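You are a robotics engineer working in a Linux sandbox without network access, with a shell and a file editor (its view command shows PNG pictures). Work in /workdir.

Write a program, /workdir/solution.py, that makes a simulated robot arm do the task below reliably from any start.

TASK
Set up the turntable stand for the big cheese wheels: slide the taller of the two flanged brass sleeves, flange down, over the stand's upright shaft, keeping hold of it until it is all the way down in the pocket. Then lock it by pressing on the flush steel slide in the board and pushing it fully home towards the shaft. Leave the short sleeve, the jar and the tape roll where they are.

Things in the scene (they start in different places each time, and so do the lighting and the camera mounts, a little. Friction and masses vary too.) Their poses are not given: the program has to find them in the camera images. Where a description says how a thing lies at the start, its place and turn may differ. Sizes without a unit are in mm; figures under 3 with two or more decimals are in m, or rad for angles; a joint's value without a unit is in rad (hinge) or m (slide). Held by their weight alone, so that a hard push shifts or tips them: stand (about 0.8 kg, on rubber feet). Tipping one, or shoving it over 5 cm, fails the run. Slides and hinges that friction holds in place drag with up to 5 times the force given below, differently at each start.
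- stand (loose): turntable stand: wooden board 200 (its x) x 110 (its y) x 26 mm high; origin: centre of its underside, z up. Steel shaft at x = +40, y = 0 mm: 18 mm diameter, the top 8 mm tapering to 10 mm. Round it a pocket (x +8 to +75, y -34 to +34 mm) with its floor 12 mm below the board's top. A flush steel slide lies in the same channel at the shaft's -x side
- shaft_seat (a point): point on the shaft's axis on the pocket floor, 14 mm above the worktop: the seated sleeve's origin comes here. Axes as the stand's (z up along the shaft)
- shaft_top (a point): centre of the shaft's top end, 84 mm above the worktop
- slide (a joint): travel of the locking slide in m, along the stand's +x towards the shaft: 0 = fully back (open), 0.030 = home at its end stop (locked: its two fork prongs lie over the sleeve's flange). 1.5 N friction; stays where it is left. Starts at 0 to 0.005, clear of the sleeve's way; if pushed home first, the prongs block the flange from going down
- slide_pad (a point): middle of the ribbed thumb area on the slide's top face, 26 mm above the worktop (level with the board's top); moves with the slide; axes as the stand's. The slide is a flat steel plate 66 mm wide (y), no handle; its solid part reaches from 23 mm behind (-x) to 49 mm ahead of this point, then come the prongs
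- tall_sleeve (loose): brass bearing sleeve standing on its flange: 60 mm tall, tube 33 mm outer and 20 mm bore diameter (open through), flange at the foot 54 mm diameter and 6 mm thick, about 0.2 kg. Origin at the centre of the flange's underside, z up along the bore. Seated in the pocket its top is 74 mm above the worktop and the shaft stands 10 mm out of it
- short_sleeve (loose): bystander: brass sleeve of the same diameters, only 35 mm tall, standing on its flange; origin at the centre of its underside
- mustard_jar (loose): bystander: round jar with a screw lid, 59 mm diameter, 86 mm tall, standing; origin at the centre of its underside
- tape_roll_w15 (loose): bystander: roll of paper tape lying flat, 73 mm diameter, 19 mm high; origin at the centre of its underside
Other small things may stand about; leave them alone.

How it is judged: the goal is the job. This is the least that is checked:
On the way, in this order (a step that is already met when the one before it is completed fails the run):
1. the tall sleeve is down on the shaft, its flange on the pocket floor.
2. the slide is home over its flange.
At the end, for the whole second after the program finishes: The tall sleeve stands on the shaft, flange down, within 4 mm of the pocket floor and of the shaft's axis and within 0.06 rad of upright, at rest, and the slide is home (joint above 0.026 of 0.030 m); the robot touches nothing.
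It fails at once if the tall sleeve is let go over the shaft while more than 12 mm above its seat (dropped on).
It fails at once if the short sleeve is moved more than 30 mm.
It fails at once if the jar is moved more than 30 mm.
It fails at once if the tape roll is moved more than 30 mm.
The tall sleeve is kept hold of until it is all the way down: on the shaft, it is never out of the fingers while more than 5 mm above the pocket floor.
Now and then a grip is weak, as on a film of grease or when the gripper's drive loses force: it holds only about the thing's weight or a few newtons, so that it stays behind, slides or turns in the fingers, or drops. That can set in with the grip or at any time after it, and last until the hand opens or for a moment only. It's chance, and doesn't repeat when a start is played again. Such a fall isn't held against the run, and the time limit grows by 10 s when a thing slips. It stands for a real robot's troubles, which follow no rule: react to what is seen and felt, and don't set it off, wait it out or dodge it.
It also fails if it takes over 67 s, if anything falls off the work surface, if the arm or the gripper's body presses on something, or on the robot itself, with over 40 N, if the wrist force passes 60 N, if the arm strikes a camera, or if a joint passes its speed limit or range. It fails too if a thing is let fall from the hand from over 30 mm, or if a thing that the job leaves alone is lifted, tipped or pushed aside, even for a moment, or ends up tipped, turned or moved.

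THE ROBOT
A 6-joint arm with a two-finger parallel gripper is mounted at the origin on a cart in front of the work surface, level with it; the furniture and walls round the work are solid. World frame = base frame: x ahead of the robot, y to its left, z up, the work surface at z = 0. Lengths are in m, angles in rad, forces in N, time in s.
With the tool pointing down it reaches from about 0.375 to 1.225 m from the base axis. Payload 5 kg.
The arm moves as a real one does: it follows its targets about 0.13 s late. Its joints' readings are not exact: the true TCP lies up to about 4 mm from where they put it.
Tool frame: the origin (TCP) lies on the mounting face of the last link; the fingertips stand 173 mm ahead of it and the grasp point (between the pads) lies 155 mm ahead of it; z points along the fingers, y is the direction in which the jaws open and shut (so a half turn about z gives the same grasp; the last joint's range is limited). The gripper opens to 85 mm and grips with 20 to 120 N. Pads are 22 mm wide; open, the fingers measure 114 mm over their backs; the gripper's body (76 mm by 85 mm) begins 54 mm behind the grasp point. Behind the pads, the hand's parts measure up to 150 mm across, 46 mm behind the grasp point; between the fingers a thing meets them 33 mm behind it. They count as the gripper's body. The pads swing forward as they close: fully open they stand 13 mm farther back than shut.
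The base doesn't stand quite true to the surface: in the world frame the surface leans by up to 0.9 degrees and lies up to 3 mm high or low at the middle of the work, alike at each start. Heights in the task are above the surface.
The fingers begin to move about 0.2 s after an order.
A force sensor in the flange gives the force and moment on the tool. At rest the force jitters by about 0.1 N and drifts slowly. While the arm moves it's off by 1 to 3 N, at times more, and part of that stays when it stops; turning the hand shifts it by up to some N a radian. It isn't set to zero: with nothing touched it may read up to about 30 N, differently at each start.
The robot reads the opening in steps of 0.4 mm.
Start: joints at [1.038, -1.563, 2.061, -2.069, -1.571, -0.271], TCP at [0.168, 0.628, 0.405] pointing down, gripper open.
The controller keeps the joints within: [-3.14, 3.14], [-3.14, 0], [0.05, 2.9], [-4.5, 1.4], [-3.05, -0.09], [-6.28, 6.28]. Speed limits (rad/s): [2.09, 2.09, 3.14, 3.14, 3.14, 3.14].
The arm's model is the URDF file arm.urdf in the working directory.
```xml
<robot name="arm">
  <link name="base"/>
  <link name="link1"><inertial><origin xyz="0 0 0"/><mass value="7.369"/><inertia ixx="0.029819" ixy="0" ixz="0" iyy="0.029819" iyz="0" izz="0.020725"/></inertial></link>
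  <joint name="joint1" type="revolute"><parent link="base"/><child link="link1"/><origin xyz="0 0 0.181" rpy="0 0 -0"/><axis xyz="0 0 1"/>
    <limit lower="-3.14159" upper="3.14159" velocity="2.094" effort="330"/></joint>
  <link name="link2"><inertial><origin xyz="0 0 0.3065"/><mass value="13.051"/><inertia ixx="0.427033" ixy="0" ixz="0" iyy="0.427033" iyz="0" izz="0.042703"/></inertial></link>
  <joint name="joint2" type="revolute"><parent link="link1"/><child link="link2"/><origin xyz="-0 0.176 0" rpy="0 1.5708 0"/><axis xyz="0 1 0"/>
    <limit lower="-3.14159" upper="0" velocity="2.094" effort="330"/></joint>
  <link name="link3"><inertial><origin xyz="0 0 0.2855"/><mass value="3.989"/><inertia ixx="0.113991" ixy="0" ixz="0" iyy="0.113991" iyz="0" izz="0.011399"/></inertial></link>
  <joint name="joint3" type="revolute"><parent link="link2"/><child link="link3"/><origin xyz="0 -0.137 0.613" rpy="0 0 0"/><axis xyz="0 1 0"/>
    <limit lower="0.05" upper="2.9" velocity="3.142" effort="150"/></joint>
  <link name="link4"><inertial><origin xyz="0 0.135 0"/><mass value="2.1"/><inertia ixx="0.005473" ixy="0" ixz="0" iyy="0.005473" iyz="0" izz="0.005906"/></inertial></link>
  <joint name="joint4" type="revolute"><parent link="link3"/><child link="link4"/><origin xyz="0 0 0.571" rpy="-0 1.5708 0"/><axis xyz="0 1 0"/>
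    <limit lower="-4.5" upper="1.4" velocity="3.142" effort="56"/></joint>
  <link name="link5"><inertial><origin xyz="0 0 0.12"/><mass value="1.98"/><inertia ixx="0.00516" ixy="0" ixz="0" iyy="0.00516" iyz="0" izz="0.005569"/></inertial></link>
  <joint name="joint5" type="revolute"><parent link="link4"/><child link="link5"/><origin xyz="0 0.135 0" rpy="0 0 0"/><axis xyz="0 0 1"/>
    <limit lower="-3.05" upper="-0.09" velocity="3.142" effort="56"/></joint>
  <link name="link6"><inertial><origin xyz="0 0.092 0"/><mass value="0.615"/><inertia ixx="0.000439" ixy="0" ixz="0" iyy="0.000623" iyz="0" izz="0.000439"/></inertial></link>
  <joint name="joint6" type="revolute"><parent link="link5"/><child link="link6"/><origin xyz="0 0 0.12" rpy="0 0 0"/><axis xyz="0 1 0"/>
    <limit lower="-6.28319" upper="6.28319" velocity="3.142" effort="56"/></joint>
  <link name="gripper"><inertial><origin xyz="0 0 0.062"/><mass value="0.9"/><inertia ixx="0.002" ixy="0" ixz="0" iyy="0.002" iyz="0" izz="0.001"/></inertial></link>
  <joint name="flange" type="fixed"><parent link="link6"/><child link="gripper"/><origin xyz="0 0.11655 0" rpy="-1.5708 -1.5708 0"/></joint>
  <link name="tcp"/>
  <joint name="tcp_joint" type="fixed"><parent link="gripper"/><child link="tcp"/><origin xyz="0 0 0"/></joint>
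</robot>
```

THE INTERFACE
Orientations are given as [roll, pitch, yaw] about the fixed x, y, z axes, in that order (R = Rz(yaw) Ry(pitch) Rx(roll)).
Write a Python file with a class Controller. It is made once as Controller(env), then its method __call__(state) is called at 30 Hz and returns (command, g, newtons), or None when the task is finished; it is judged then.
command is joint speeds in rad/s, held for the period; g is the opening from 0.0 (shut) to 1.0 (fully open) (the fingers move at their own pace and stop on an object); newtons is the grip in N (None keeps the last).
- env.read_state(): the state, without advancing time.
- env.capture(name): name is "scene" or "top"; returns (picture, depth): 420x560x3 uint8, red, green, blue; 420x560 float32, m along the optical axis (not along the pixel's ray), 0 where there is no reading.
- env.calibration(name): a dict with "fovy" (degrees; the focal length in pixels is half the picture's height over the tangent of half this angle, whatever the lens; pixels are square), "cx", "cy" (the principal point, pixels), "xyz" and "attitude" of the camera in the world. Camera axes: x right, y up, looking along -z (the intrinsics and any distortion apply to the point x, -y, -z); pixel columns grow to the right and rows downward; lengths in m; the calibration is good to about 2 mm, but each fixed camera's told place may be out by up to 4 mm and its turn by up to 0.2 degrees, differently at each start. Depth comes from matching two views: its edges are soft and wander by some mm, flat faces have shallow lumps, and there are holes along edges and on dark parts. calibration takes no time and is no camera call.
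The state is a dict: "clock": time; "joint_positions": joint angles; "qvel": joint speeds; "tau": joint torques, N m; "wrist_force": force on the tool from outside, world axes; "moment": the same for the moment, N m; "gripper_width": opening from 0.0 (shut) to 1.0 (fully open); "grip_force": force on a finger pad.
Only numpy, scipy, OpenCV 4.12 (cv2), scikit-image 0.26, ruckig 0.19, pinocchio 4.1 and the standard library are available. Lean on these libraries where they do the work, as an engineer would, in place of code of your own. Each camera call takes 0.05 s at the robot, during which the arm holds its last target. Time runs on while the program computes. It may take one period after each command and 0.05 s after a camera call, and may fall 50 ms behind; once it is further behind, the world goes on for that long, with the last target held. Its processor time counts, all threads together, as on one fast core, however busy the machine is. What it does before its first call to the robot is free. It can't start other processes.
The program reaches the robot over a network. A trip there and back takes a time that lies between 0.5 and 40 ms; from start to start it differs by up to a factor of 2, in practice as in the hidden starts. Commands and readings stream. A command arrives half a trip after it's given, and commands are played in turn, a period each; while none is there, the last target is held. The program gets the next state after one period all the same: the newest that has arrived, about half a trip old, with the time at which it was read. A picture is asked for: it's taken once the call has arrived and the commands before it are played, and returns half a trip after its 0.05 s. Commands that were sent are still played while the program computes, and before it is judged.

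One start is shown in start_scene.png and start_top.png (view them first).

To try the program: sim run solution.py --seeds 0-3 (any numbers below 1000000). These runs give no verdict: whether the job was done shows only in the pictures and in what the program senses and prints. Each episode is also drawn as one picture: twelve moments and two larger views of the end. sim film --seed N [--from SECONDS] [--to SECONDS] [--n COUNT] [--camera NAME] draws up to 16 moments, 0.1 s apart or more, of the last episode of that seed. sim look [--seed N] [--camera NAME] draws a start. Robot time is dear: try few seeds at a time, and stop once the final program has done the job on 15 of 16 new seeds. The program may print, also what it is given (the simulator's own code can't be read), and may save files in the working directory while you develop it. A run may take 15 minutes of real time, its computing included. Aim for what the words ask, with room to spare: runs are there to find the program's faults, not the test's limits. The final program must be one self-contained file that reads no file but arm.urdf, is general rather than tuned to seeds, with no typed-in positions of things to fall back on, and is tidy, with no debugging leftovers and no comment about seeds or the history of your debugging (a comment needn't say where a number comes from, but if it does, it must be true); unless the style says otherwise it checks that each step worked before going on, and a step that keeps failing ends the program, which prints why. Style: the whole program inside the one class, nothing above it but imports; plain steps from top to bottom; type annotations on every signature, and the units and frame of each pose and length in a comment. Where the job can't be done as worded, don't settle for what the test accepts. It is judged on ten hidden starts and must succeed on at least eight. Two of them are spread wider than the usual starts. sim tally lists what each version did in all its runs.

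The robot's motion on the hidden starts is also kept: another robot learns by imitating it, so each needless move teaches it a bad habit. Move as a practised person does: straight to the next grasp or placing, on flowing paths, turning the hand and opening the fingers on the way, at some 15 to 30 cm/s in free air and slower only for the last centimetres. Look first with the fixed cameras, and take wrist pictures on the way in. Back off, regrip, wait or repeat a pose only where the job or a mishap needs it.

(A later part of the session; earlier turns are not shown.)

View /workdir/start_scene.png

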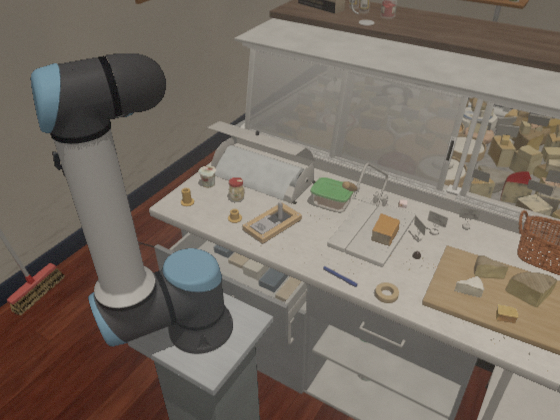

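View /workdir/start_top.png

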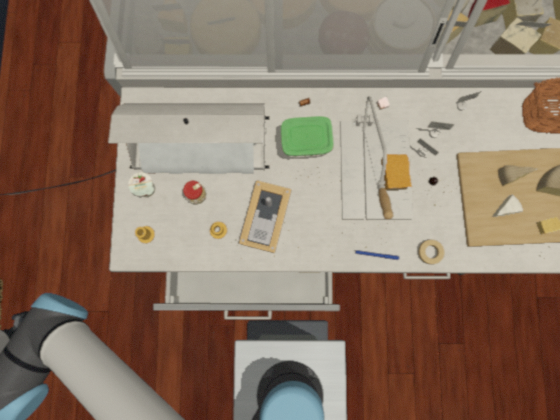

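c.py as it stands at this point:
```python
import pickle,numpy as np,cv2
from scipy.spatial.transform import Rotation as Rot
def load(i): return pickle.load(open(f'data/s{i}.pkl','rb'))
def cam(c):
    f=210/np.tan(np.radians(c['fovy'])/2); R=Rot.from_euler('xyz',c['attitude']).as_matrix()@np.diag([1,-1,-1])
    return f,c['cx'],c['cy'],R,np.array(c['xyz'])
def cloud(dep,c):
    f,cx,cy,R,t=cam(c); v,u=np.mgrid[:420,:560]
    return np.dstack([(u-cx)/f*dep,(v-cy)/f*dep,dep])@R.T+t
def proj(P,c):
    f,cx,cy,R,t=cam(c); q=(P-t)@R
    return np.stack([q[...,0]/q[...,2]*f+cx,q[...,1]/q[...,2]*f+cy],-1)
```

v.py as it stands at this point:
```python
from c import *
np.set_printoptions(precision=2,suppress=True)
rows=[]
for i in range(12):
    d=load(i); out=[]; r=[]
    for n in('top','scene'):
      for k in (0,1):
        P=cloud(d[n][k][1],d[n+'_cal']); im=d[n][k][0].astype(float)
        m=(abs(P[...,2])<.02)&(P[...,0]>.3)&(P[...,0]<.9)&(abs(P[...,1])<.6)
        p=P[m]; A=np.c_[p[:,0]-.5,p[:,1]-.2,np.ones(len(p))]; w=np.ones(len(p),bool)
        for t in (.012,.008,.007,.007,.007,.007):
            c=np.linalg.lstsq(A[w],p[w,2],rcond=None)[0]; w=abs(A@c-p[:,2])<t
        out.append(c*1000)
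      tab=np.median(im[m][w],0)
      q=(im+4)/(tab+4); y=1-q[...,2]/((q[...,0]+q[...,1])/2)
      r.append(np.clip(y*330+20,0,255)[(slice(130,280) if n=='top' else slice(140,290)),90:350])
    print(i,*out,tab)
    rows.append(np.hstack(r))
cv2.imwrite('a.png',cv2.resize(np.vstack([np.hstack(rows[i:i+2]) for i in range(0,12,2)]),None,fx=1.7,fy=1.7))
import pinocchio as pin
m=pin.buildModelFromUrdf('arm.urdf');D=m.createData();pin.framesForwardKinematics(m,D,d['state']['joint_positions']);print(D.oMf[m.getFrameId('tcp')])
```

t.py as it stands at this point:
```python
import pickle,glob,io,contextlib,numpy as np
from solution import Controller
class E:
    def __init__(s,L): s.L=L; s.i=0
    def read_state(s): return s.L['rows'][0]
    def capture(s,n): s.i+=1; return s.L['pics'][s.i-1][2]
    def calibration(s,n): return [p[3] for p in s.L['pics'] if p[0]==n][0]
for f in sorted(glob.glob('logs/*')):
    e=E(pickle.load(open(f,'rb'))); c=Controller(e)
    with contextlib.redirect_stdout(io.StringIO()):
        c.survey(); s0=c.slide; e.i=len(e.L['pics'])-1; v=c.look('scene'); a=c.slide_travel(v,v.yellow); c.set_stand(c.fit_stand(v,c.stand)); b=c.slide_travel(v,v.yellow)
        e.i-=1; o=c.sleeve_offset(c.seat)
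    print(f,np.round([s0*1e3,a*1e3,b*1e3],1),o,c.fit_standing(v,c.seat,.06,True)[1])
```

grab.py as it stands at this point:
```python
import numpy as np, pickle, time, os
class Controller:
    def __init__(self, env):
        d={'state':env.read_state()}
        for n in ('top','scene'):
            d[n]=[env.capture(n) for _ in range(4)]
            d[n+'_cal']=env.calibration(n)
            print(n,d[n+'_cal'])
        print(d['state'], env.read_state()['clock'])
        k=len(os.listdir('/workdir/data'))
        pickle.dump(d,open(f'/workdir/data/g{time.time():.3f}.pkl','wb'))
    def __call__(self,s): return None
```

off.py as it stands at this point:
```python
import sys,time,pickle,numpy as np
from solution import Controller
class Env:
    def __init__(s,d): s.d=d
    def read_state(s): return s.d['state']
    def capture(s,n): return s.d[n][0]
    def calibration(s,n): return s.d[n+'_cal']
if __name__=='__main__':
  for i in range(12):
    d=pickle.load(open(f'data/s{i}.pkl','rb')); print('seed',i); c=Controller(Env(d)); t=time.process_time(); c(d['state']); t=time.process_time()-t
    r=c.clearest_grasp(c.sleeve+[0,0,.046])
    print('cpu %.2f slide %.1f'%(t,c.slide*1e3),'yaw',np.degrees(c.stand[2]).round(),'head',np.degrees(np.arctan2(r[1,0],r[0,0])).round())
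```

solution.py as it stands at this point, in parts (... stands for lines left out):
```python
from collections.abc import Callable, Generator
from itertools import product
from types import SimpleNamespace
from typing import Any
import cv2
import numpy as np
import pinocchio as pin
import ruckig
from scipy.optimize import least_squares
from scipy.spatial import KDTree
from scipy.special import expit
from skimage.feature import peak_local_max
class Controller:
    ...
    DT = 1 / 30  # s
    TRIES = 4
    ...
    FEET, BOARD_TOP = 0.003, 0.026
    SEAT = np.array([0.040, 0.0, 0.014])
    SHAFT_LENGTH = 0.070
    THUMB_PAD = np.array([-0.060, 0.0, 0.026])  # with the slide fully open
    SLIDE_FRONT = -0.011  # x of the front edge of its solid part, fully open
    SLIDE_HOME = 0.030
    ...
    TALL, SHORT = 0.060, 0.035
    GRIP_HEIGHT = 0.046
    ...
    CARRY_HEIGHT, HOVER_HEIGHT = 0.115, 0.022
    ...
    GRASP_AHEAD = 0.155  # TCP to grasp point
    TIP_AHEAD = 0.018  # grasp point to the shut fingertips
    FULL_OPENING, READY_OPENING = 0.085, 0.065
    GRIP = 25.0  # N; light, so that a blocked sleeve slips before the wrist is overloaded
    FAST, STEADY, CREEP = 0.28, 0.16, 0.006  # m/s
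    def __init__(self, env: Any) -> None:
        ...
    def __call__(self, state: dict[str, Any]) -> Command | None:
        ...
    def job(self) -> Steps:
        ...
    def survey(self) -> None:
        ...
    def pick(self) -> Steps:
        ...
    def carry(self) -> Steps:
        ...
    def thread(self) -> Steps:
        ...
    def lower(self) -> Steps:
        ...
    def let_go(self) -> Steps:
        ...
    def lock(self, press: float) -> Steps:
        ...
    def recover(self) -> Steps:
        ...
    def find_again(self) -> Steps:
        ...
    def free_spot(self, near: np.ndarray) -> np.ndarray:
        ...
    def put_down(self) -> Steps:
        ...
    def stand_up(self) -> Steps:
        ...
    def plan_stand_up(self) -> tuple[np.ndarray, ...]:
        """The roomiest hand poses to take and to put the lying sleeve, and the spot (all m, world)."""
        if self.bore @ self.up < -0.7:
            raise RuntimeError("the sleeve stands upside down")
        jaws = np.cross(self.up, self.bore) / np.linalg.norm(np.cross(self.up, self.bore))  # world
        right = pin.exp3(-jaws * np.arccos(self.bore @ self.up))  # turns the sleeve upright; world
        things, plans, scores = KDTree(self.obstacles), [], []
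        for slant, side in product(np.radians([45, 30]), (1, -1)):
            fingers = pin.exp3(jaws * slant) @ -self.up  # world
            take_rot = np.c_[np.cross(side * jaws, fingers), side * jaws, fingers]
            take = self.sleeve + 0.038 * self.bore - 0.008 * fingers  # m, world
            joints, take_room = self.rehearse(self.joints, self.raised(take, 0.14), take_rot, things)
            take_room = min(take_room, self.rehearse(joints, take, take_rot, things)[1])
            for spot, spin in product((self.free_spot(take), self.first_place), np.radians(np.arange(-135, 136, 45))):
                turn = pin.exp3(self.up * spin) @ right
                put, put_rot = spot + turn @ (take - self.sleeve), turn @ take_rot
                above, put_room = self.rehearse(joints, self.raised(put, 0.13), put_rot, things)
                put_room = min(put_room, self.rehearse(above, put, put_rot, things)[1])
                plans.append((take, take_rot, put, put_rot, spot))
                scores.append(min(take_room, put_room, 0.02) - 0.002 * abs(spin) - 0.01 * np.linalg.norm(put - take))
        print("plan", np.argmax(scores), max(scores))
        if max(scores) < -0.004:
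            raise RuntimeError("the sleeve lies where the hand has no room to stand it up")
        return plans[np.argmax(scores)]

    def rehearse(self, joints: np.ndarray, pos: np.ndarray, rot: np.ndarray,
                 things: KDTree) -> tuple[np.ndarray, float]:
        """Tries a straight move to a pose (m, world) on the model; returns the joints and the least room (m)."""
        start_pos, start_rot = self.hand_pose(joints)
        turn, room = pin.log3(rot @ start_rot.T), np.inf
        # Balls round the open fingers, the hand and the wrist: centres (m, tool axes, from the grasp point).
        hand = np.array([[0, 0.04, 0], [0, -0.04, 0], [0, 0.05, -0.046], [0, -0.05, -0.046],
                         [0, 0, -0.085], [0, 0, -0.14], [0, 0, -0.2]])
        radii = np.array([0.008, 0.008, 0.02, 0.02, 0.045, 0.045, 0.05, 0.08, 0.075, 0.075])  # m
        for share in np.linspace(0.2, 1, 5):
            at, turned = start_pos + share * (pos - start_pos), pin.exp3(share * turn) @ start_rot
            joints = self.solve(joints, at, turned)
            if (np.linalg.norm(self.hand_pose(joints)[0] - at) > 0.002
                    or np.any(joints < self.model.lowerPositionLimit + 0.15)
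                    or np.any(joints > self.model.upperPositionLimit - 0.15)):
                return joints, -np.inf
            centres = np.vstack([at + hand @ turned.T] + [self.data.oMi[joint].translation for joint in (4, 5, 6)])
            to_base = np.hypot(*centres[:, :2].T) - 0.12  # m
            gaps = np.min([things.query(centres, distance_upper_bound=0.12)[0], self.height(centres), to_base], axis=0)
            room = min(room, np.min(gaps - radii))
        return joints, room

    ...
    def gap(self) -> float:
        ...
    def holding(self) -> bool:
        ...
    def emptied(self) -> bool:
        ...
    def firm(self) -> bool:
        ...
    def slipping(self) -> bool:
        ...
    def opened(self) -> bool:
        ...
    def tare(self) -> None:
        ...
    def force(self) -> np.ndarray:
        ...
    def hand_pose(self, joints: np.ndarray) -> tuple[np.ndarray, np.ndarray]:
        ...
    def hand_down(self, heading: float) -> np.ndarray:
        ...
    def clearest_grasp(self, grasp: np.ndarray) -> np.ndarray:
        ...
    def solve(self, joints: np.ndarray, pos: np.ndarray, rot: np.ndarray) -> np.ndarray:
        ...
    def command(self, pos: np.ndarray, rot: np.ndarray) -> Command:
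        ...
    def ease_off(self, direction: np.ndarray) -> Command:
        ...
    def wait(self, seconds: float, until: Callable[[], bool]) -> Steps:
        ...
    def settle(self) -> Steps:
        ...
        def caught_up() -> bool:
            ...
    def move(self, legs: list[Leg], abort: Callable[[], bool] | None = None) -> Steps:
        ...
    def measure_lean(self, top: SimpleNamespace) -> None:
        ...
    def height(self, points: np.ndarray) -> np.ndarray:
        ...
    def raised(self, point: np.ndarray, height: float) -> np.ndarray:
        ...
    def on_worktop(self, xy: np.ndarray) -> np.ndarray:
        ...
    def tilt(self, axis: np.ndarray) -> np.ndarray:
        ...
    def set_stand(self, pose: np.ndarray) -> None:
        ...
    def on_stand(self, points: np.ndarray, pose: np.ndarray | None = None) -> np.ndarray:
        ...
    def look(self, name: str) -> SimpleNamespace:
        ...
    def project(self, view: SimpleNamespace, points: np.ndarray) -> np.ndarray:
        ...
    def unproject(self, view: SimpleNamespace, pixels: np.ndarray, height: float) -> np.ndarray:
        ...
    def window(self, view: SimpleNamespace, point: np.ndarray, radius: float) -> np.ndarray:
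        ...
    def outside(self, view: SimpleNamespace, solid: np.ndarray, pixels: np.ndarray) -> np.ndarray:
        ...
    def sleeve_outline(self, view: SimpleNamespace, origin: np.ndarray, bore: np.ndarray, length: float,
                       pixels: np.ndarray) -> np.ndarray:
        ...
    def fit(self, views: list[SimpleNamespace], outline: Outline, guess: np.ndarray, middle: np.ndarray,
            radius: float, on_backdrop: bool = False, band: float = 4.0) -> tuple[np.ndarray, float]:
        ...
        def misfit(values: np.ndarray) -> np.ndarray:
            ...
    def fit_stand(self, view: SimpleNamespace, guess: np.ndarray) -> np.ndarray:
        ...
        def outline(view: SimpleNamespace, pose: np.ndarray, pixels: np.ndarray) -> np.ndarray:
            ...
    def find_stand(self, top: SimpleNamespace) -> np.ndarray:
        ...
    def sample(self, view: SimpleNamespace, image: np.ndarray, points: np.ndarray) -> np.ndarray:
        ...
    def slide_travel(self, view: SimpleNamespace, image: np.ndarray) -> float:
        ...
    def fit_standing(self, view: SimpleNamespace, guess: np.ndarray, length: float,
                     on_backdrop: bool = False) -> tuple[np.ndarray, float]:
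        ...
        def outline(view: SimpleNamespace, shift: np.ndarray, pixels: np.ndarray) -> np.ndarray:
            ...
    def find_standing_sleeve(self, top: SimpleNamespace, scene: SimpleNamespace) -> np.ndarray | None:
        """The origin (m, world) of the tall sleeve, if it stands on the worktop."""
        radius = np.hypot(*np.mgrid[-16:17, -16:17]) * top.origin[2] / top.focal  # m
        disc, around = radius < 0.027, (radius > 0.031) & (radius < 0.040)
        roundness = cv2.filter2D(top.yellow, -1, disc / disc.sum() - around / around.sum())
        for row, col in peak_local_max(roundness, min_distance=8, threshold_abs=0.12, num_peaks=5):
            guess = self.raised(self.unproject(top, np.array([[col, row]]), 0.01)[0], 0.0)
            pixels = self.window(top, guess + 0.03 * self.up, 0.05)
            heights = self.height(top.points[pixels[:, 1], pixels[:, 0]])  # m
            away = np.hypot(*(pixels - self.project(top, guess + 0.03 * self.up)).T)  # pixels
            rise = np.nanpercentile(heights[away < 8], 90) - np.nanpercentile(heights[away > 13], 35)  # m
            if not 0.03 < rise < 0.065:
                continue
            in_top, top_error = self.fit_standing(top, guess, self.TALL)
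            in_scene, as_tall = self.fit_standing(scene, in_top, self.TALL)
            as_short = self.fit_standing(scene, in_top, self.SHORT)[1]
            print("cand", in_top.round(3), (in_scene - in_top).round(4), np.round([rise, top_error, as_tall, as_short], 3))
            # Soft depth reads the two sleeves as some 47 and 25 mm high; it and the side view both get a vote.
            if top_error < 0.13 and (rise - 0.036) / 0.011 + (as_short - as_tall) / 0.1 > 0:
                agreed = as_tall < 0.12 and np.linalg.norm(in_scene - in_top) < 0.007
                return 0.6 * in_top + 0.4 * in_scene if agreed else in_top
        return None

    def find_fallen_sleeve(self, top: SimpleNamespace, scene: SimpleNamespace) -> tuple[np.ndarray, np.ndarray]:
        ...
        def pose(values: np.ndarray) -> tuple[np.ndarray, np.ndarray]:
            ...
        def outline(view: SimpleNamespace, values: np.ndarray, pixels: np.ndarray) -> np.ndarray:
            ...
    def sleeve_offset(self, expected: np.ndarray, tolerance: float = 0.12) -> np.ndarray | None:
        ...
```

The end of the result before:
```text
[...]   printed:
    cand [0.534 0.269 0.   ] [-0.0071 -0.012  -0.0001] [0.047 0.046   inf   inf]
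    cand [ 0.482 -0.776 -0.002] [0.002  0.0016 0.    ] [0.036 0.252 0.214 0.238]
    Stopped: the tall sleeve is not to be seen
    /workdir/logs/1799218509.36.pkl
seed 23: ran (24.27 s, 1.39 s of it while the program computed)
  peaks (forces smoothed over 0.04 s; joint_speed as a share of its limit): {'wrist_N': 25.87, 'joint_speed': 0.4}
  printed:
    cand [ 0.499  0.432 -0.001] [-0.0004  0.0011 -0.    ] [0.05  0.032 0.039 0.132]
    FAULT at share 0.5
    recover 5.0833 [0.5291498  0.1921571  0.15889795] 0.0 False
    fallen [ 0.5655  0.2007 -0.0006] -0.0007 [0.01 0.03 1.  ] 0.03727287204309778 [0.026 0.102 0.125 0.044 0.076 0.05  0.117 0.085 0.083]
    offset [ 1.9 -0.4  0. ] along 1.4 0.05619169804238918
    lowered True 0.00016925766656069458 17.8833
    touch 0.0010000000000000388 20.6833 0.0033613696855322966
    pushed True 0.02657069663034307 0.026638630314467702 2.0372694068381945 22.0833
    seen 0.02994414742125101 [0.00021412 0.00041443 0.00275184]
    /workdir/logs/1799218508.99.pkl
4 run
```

```bash
cd /workdir; cat > v.py <<'E'
import pickle,numpy as np,cv2
from solution import Controller
from c import proj
class E:
    def __init__(s,L): s.L=L; s.i=0
    def read_state(s): return s.L['rows'][0]
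    def capture(s,n): s.i+=1; return s.L['pics'][s.i-1][2]
    def calibration(s,n): return [p[3] for p in s.L['pics'] if p[0]==n][0]
rows=[]
for f,idx in (('logs/1799218509.36.pkl',(0,1)),('logs/1799218508.98.pkl',(-2,-1))):
    e=E(pickle.load(open(f,'rb'))); c=Controller(e)
    for i in idx:
        n,_,(im,_),cal=e.L['pics'][i]; e.i=i; v=c.look(n); u,w=proj(np.array([.5,.18,.03]),cal).astype(int); sl=np.s_[w-50:w+50,u-100:u+100]
        rows.append(np.hstack([im[sl][...,::-1],np.repeat(np.clip(v.yellow[sl]*600,0,255).astype(np.uint8)[...,None],3,2)]))
cv2.imwrite('a.png',cv2.resize(np.vstack(rows),None,fx=4,fy=4,interpolation=cv2.INTER_CUBIC))
E
python3 v.py
```

View /workdir/a.png

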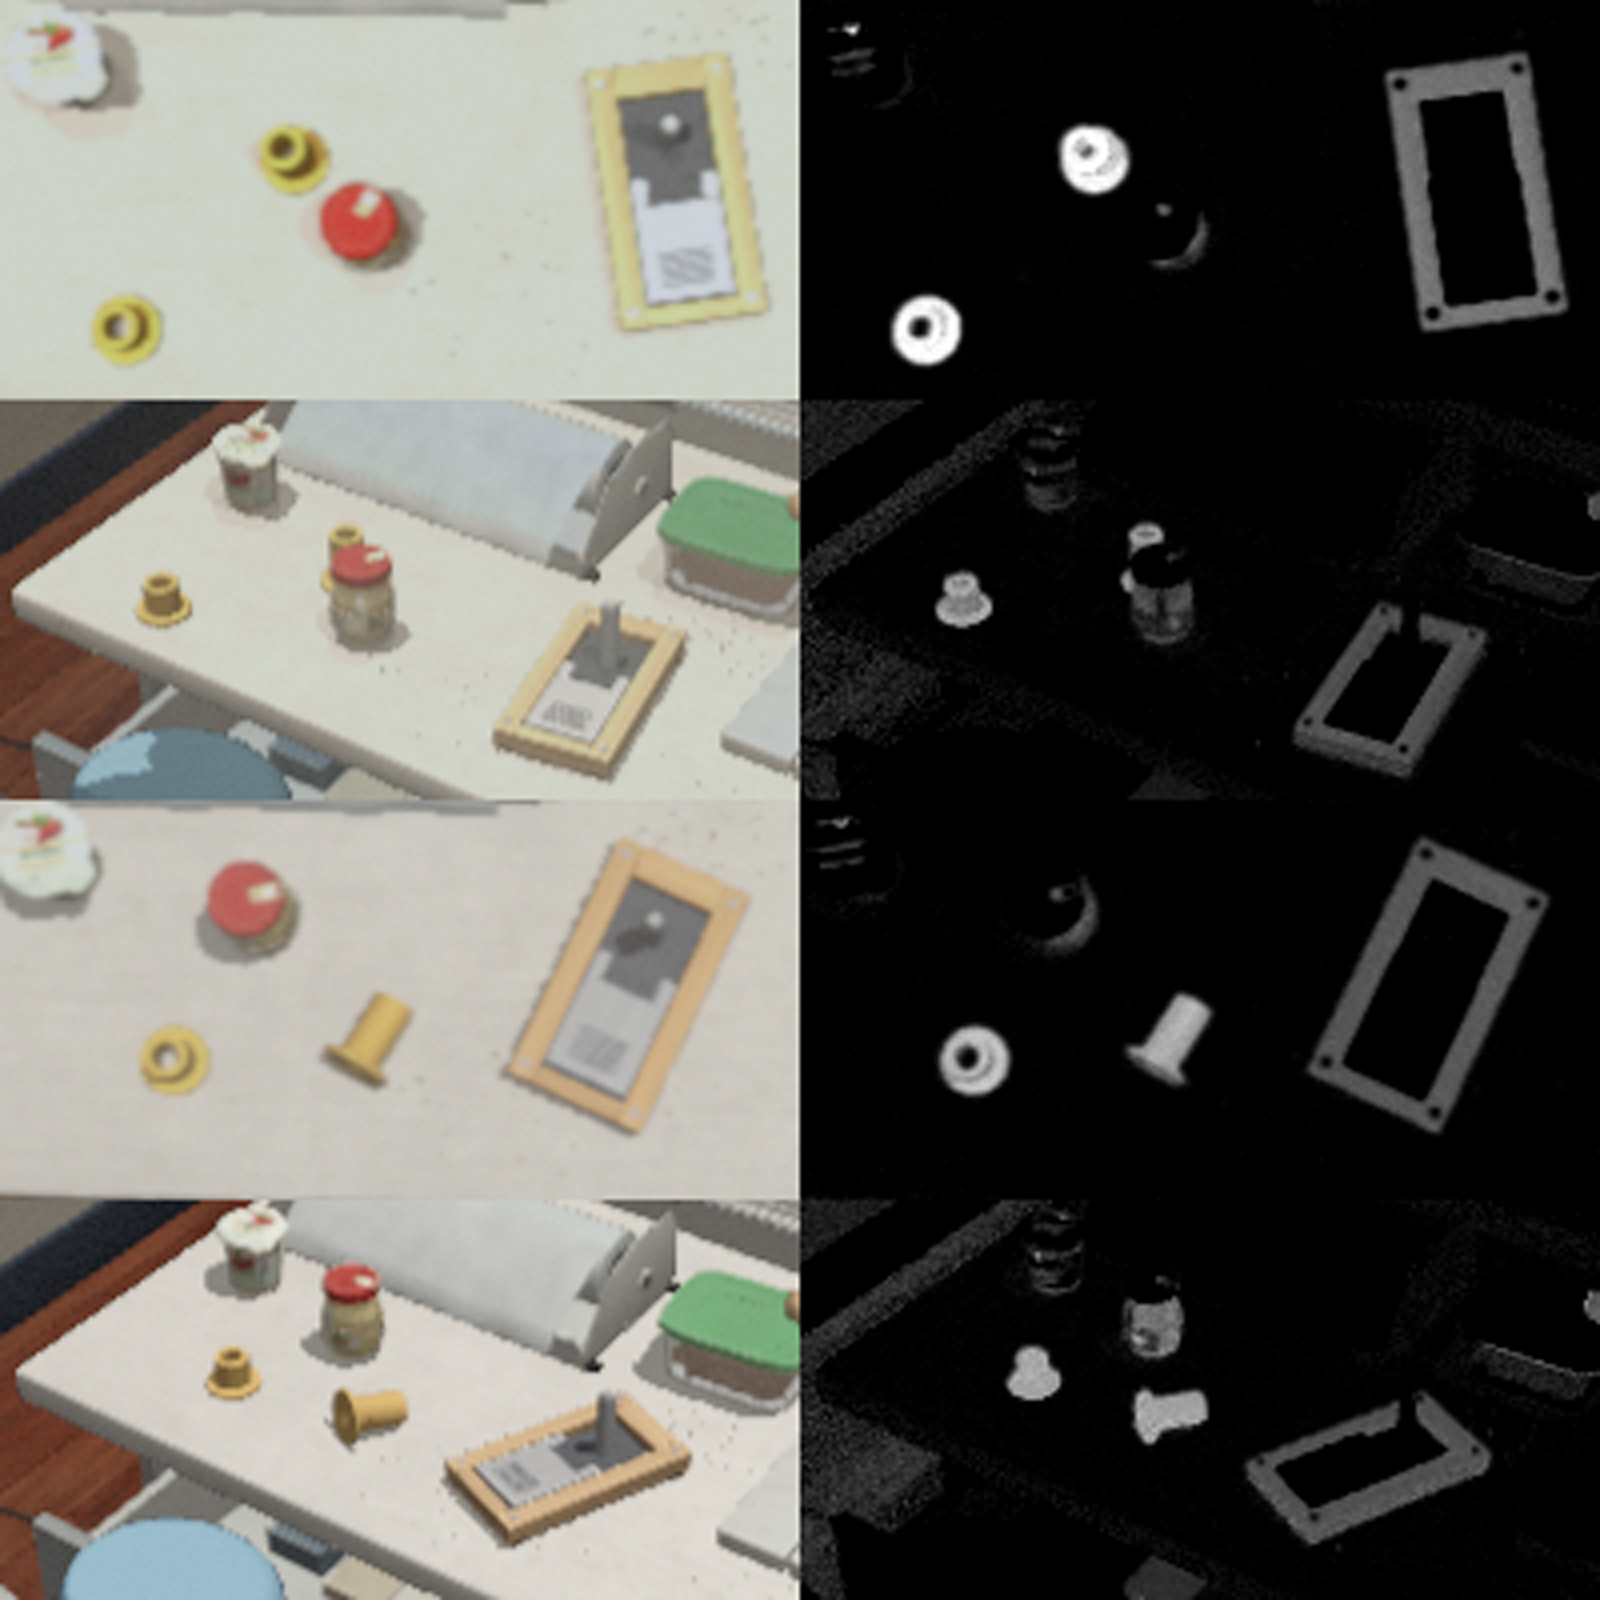

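```bash
cd /workdir; python3 - <<'E'
s=open('solution.py').read()
a="""            if top_error < 0.13 and (rise - 0.036) / 0.011 + (as_short - as_tall) / 0.1 > 0:
"""
b="""            side_vote = (min(as_short, 0.13) - min(as_tall, 0.13)) / 0.1  # nil where the sleeve is hidden
            if top_error < 0.13 and (rise - 0.036) / 0.011 + side_vote > 0:
"""
assert a in s; s=s.replace(a,b); open('solution.py','w').write(s)
E
cat > t.py <<'E'
import pickle,numpy as np,re
src=open('solution.py').read().replace("room = min(room, np.min(gaps - radii))","room = min(room, np.min(gaps - radii)); self.dbg=(gaps-radii)*1e3").replace("            for spot, spin in","            print('take',slant,side,round(take_room,4),self.dbg.round())\n            for spot, spin in").replace("                plans.append((take,","                print('   put',spot.round(2),round(spin,1),round(put_room,3),self.dbg.round())\n                plans.append((take,")
exec(src)
class E:
    def __init__(s,L): s.L=L; s.i=0
    def read_state(s): return s.L['rows'][0]
    def capture(s,n): s.i+=1; return s.L['pics'][s.i-1][2]
    def calibration(s,n): return [p[3] for p in s.L['pics'] if p[0]==n][0]
e=E(pickle.load(open('logs/1799218508.98.pkl','rb'))); c=Controller(e); c.survey(); e.i=-2
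c.sleeve,c.bore=c.find_fallen_sleeve(c.look('top'),c.look('scene')); c.plan_stand_up()
E
python3 t.py 2>&1 | head -50
```

```bash
cd /workdir; sed -i 's/range(4)/range(1)/; /print/d' grab.py; sim run grab.py --seeds 100-129 | tail -1; i=12; for f in $(ls data/g*.pkl); do mv $f data/s$i.pkl; i=$((i+1)); done
cat > off.py <<'E'
import sys,time,pickle,numpy as np,glob,cv2,io,contextlib
from solution import Controller
from c import proj
class Env:
    def __init__(s,d): s.d=d
    def read_state(s): return s.d['state']
    def capture(s,n): return s.d[n][0]
    def calibration(s,n): return s.d[n+'_cal']
if __name__=='__main__':
  ims=[]
  for i in range(len(glob.glob('data/s*'))):
    d=pickle.load(open(f'data/s{i}.pkl','rb')); c=Controller(Env(d)); o=io.StringIO()
    with contextlib.redirect_stdout(o): r=c(d['state'])
    L=o.getvalue().splitlines(); im=d['top'][0][0][...,::-1].copy()
    if r is None: print(i,'FAIL',L)
    else:
        r=c.clearest_grasp(c.sleeve+[0,0,.046])
        print(i,[l.split()[-1][:5] for l in L if l.startswith('stand')],[l[l.index(']')+1:] for l in L if l.startswith('cand')],'slide %.1f'%(c.slide*1e3),'yaw',((np.degrees(c.stand[2])+180)%360-180).round(),'head',np.degrees(np.arctan2(r[1,0],r[0,0])).round())
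        p=lambda x:tuple(proj(x,d['top_cal']).round().astype(int))
        cv2.circle(im,p(c.seat),2,(0,0,255),-1); g=c.sleeve+[0,0,.04]; cv2.line(im,p(g+.048*r[:,1]),p(g-.048*r[:,1]),(255,0,0))
    u,v=proj(np.array([.5,.17,0]),d['top_cal']).astype(int); im=im[v-65:v+65,u-135:u+135].copy(); cv2.putText(im,str(i),(2,12),0,.4,(0,0,0)); ims.append(im)
  cv2.imwrite('a.png',np.vstack([np.hstack(ims[k:k+6]) for k in range(0,len(ims)-5,6)]))
E
python3 off.py
```

View /workdir/a.png

```text
stand top [0.52166776 0.01186166 2.72982845] 0.04385486237323859
stand scene [0.52764129 0.01506989 5.87116751] 0.09423156356680076
cand [0.493 0.254 0.   ] [0.001  0.0028 0.    ] [0.043 0.069 0.097 0.137]
fallen [0.454  0.2169 0.0246] 0.025 [ 0.87 -0.48 -0.11] 0.045288428061846915 [0.143 0.03  0.03  0.03  0.05  0.053 0.053 0.053 0.062]
take 0.7853981633974483 1 -0.0466 [ 10.  -2.  16.  24.  20.  54.  32. 220. 225. -47.]
   put [0.49 0.25 0.  ] -2.4 -0.073 [ 17.  14.  20.   3. -39. -13.  -1.  -3.  19. -64.]
   put [0.49 0.25 0.  ] -1.6 -0.023 [ 19.  22. -12.  18. -23.  13.  32. 216. 221.  17.]
   put [0.49 0.25 0.  ] -0.8 -0.007 [ -2.  22.  -7.  31.  14.  42. 117. 168. 174. 136.]
   put [0.49 0.25 0.  ] 0.0 0.011 [ 11.  17.  20.  33.  31.  62. 117.  62.  68. 136.]
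   put [0.49 0.25 0.  ] 0.8 -inf [ 56.  80.  88. 145. 158. 204. 249.  55. 112. 198.]
   put [0.49 0.25 0.  ] 1.6 -inf [ 51.  32.  65.  58.  63. 119. 151.  36.  96. 171.]
   put [0.49 0.25 0.  ] 2.4 0.004 [ 17.   4.  32.  11.  27.  64. 117. 196. 200. 136.]
   put [0.49 0.25 0.  ] -2.4 -0.073 [ 17.  14.  20.   3. -39. -13.  -1.  -3.  19. -64.]
   put [0.49 0.25 0.  ] -1.6 -0.023 [ 19.  22. -12.  18. -23.  13.  32. 216. 221.  17.]
   put [0.49 0.25 0.  ] -0.8 -0.007 [ -2.  22.  -7.  31.  14.  42. 117. 168. 174. 136.]
   put [0.49 0.25 0.  ] 0.0 0.011 [ 11.  17.  20.  33.  31.  62. 117.  62.  68. 136.]
   put [0.49 0.25 0.  ] 0.8 -inf [ 56.  80.  88. 145. 158. 204. 249.  55. 112. 198.]
   put [0.49 0.25 0.  ] 1.6 -inf [ 51.  32.  65.  58.  63. 119. 151.  36.  96. 171.]
   put [0.49 0.25 0.  ] 2.4 0.004 [ 17.   4.  32.  11.  27.  64. 117. 196. 200. 136.]
take 0.7853981633974483 -1 -0.0466 [ -2.  10.  24.  16.  20.  54.  32. 220. 225. -47.]
   put [0.49 0.25 0.  ] -2.4 -0.073 [ 14.  17.   3.  20. -39. -13.  -1.  -3.  19. -64.]
   put [0.49 0.25 0.  ] -1.6 -0.023 [ 22.  19.  18. -12. -23.  13.  32. 216. 221.  17.]
   put [0.49 0.25 0.  ] -0.8 -0.007 [ 22.  -2.  31.  -7.  14.  42. 117. 168. 174. 136.]
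   put [0.49 0.25 0.  ] 0.0 0.011 [ 17.  11.  33.  20.  31.  62. 117.  62.  68. 136.]
   put [0.49 0.25 0.  ] 0.8 -inf [ 80.  56. 145.  88. 158. 204. 249.  55. 112. 198.]
   put [0.49 0.25 0.  ] 1.6 -inf [ 32.  51.  58.  65.  63. 119. 151.  36.  96. 171.]
   put [0.49 0.25 0.  ] 2.4 0.004 [  4.  17.  11.  32.  27.  64. 117. 196. 200. 136.]
   put [0.49 0.25 0.  ] -2.4 -0.073 [ 14.  17.   3.  20. -39. -13.  -1.  -3.  19. -64.]
   put [0.49 0.25 0.  ] -1.6 -0.023 [ 22.  19.  18. -12. -23.  13.  32. 216. 221.  17.]
   put [0.49 0.25 0.  ] -0.8 -0.007 [ 22.  -2.  31.  -7.  14.  42. 117. 168. 174. 136.]
   put [0.49 0.25 0.  ] 0.0 0.011 [ 17.  11.  33.  20.  31.  62. 117.  62.  68. 136.]
   put [0.49 0.25 0.  ] 0.8 -inf [ 80.  56. 145.  88. 158. 204. 249.  55. 112. 198.]
   put [0.49 0.25 0.  ] 1.6 -inf [ 32.  51.  58.  65.  63. 119. 151.  36.  96. 171.]
   put [0.49 0.25 0.  ] 2.4 0.004 [  4.  17.  11.  32.  27.  64. 117. 196. 200. 136.]
take 0.5235987755982988 1 -0.0022 [ 12.  -2.  15.  27.  36.  63.  61. 239. 243.  12.]
   put [0.49 0.25 0.  ] -2.4 -0.072 [ 16.  13.  17.  -2. -31. -13. -12. -52. -48. -36.]
   put [0.49 0.25 0.  ] -1.6 -0.023 [ 17.  20.  -4.   6. -23.   2. -18.  -9. 179.  -6.]
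   put [0.49 0.25 0.  ] -0.8 -0.009 [ -2.  21.  -2.  22.  -9.  15.  47. 139. 145.  73.]
   put [0.49 0.25 0.  ] 0.0 -0.022 [  9.  16.   6.  21.  10.  29.  59. -22. -16.  73.]
   put [0.49 0.25 0.  ] 0.8 -inf [ 55.  93.  85. 145. 163. 210. 257.  62. 117. 208.]
   put [0.49 0.25 0.  ] 1.6 -inf [ 73.  77. 169. 134. 158. 203. 247.  63. 118. 219.]
   put [0.49 0.25 0.  ] 2.4 -0.005 [ 15.   5.  20.  16.   8.  31.  31. 164. 168.  -5.]
   put [0.49 0.25 0.  ] -2.4 -0.072 [ 16.  13.  17.  -2. -31. -13. -12. -52. -48. -36.]
   put [0.49 0.25 0.  ] -1.6 -0.023 [ 17.  20.  -4.   6. -23.   2. -18.  -9. 179.  -6.]
   put [0.49 0.25 0.  ] -0.8 -0.009 [ -2.  21.  -2.  22.  -9.  15.  47. 139. 145.  73.]
   put [0.49 0.25 0.  ] 0.0 -0.022 [  9.  16.   6.  21.  10.  29.  59. -22. -16.  73.]
   put [0.49 0.25 0.  ] 0.8 -inf [ 55.  93.  85. 145. 163. 210. 257.  62. 117. 208.]
   put [0.49 0.25 0.  ] 1.6 -inf [ 73.  77. 169. 134. 158. 203. 247.  63. 118. 219.]
   put [0.49 0.25 0.  ] 2.4 -0.005 [ 15.   5.  20.  16.   8.  31.  31. 164. 168.  -5.]
take 0.5235987755982988 -1 -0.0022 [ -2.  12.  27.  15.  36.  63.  61. 239. 243.  12.]
```

```text
30 run
0 ['0.042', '0.065'] [' [-0.0005  0.0007 -0.    ] [0.041 0.031 0.036 0.128]'] slide 2.5 yaw 26.0 head 30.0
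1 ['0.047', '0.080'] [' [0.0003 0.0008 0.    ] [0.049 0.027 0.047 0.14 ]'] slide 0.9 yaw -28.0 head 32.0
2 ['0.055', '0.080'] [' [-0.0004 -0.0009 -0.    ] [0.049 0.047 0.034 0.128]'] slide 2.8 yaw -24.0 head 31.0
3 ['0.045', '0.061'] [' [-0.0001 -0.0013  0.    ] [0.045 0.029 0.038 0.129]'] slide 4.8 yaw 5.0 head 27.0
4 ['0.057', '0.059'] [' [-0.0014  0.0003 -0.    ] [0.049 0.03  0.045 0.142]'] slide 1.6 yaw -12.0 head 27.0
5 ['0.050', '0.081'] [' [-0.0036  0.0017 -0.    ] [0.048 0.034 0.088 0.169]'] slide 4.8 yaw -24.0 head 29.0
6 ['0.055', '0.087'] [' [-0.0014 -0.0008 -0.    ] [0.046 0.077 0.043 0.143]'] slide 0.9 yaw -7.0 head 32.0
7 ['0.039', '0.066'] [' [0.001  0.0003 0.    ] [0.047 0.033 0.087 0.162]'] slide 1.1 yaw -16.0 head 30.0
8 ['0.046', '0.084'] [' [-0.0016 -0.0006 -0.    ] [0.045 0.043 0.06  0.167]'] slide 1.4 yaw 17.0 head 28.0
9 ['0.053', '0.066'] [' [0.0003 0.0031 0.    ] [0.043 0.033 0.086 0.132]'] slide 4.9 yaw 16.0 head 81.0
10 ['0.049', '0.078'] [' [-0.0004  0.0019  0.    ] [0.051 0.033 0.038 0.13 ]'] slide 4.0 yaw -20.0 head 29.0
11 ['0.054', '0.072'] [' [-0.0017 -0.0012 -0.    ] [0.043 0.036 0.034 0.131]'] slide 2.0 yaw -27.0 head 28.0
12 ['0.037', '0.071'] [' [-0.0011 -0.0009 -0.    ] [0.043 0.045 0.034 0.129]'] slide 0.8 yaw 21.0 head 29.0
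13 ['0.049', '0.085'] [' [ 0.0004 -0.0001  0.    ] [0.043 0.082 0.05  0.129]'] slide 5.2 yaw -26.0 head 29.0
14 ['0.041', '0.089'] [' [ 0.     -0.0011 -0.    ] [0.046 0.052 0.031 0.127]'] slide 1.7 yaw -12.0 head 34.0
15 ['0.056', '0.064'] [' [0.0006 0.0012 0.    ] [0.05  0.028 0.081 0.134]'] slide 2.4 yaw 5.0 head 32.0
16 ['0.042', '0.050'] [' [-0.0008 -0.0009 -0.    ] [0.046 0.027 0.04  0.131]'] slide 2.3 yaw -22.0 head 32.0
17 ['0.046', '0.080'] [' [-0.003  -0.0016 -0.0001] [0.049 0.033 0.078 0.195]'] slide 3.4 yaw 0.0 head 33.0
18 ['0.055', '0.096'] [' [0.     0.0013 0.    ] [0.045 0.029 0.078 0.141]'] slide 0.7 yaw -2.0 head 39.0
19 ['0.044', '0.064'] [' [-0.0012 -0.0005 -0.    ] [0.049 0.034 0.045 0.135]'] slide 5.4 yaw 13.0 head -2.0
20 ['0.048', '0.056'] [' [ 0.0011 -0.0011  0.    ] [0.048 0.029 0.057 0.129]'] slide 3.4 yaw -9.0 head 33.0
21 ['0.051', '0.099'] [' [0.0015 0.0006 0.    ] [0.046 0.035 0.092 0.129]'] slide 0.9 yaw -10.0 head 30.0
22 ['0.054', '0.074'] [' [ 0.0004 -0.0002  0.    ] [0.044 0.036 0.033 0.118]'] slide 4.9 yaw 0.0 head 158.0
23 ['0.062', '0.077'] [' [-0.0011 -0.0003 -0.    ] [0.039 0.037 0.037 0.132]'] slide 2.3 yaw 9.0 head 30.0
24 ['0.045', '0.065'] [' [-0.0007 -0.0007 -0.    ] [0.041 0.033 0.063 0.167]'] slide 2.2 yaw -28.0 head 32.0
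25 ['0.045', '0.059'] [' [-0.0023  0.0007 -0.    ] [0.042 0.057 0.037 0.127]'] slide 1.0 yaw 6.0 head 29.0
26 ['0.059', '0.067'] [' [-0.0012 -0.001  -0.    ] [0.045 0.07  0.067 0.169]'] slide 2.3 yaw 18.0 head 33.0
27 ['0.046', '0.079'] [' [-0.0001 -0.0007 -0.    ] [0.041 0.051 0.038 0.132]'] slide 4.5 yaw 12.0 head 81.0
28 ['0.048', '0.068'] [' [-0.0012  0.0024 -0.    ] [0.062 0.042 0.088 0.147]'] slide 3.6 yaw 26.0 head 29.0
29 ['0.053', '0.058'] [' [-0.0005 -0.0006 -0.    ] [0.049 0.03  0.044 0.128]'] slide 0.2 yaw -8.0 head -11.0
30 ['0.042', '0.057'] [' [-0.0026 -0.0028 -0.    ] [0.048 0.029 0.081 0.205]'] slide 4.3 yaw -17.0 head 34.0
31 ['0.053', '0.055'] [' [-0.0008 -0.0013 -0.    ] [0.044 0.029 0.039 0.136]'] slide 0.7 yaw -21.0 head 28.0
32 ['0.047', '0.068'] [' [-0.0008  0.0017 -0.    ] [0.048 0.036 0.115 0.138]'] slide 1.1 yaw 9.0 head 28.0
33 ['0.053', '0.071'] [' [ 0.0009 -0.0007  0.    ] [0.043 0.065 0.041 0.13 ]'] slide 1.1 yaw 4.0 head 32.0
34 ['0.057', '0.075'] [' [-0.0004 -0.0013 -0.    ] [0.043 0.066 0.098 0.131]'] slide 2.7 yaw -17.0 head 28.0
35 ['0.051', '0.052'] [' [ 0.0007 -0.0002  0.    ] [0.049 0.03  0.035 0.125]'] slide 1.6 yaw -18.0 head 30.0
36 ['0.043', '0.074'] [' [0.0003 0.001  0.    ] [0.045 0.03  0.039 0.125]'] slide 2.1 yaw 14.0 head 30.0
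37 ['0.054', '0.090'] [' [-0.0015 -0.001  -0.    ] [0.043 0.075 0.112 0.203]'] slide 0.7 yaw -18.0 head 31.0
38 ['0.041', '0.085'] [' [-0.      0.0016  0.    ] [0.041 0.031 0.052 0.15 ]'] slide 6.1 yaw 27.0 head -1.0
39 ['0.044', '0.068'] [' [-0.0012 -0.0011 -0.    ] [0.041 0.035 0.051 0.155]'] slide 3.1 yaw 23.0 head 32.0
40 ['0.040', '0.058'] [' [ 0.0005 -0.0003  0.    ] [0.04  0.03  0.037 0.124]'] slide 4.7 yaw -5.0 head 28.0
41 ['0.046', '0.068'] [' [-0.0006  0.0001 -0.    ] [0.043 0.03  0.036 0.132]'] slide 3.7 yaw 23.0 head 31.0
```

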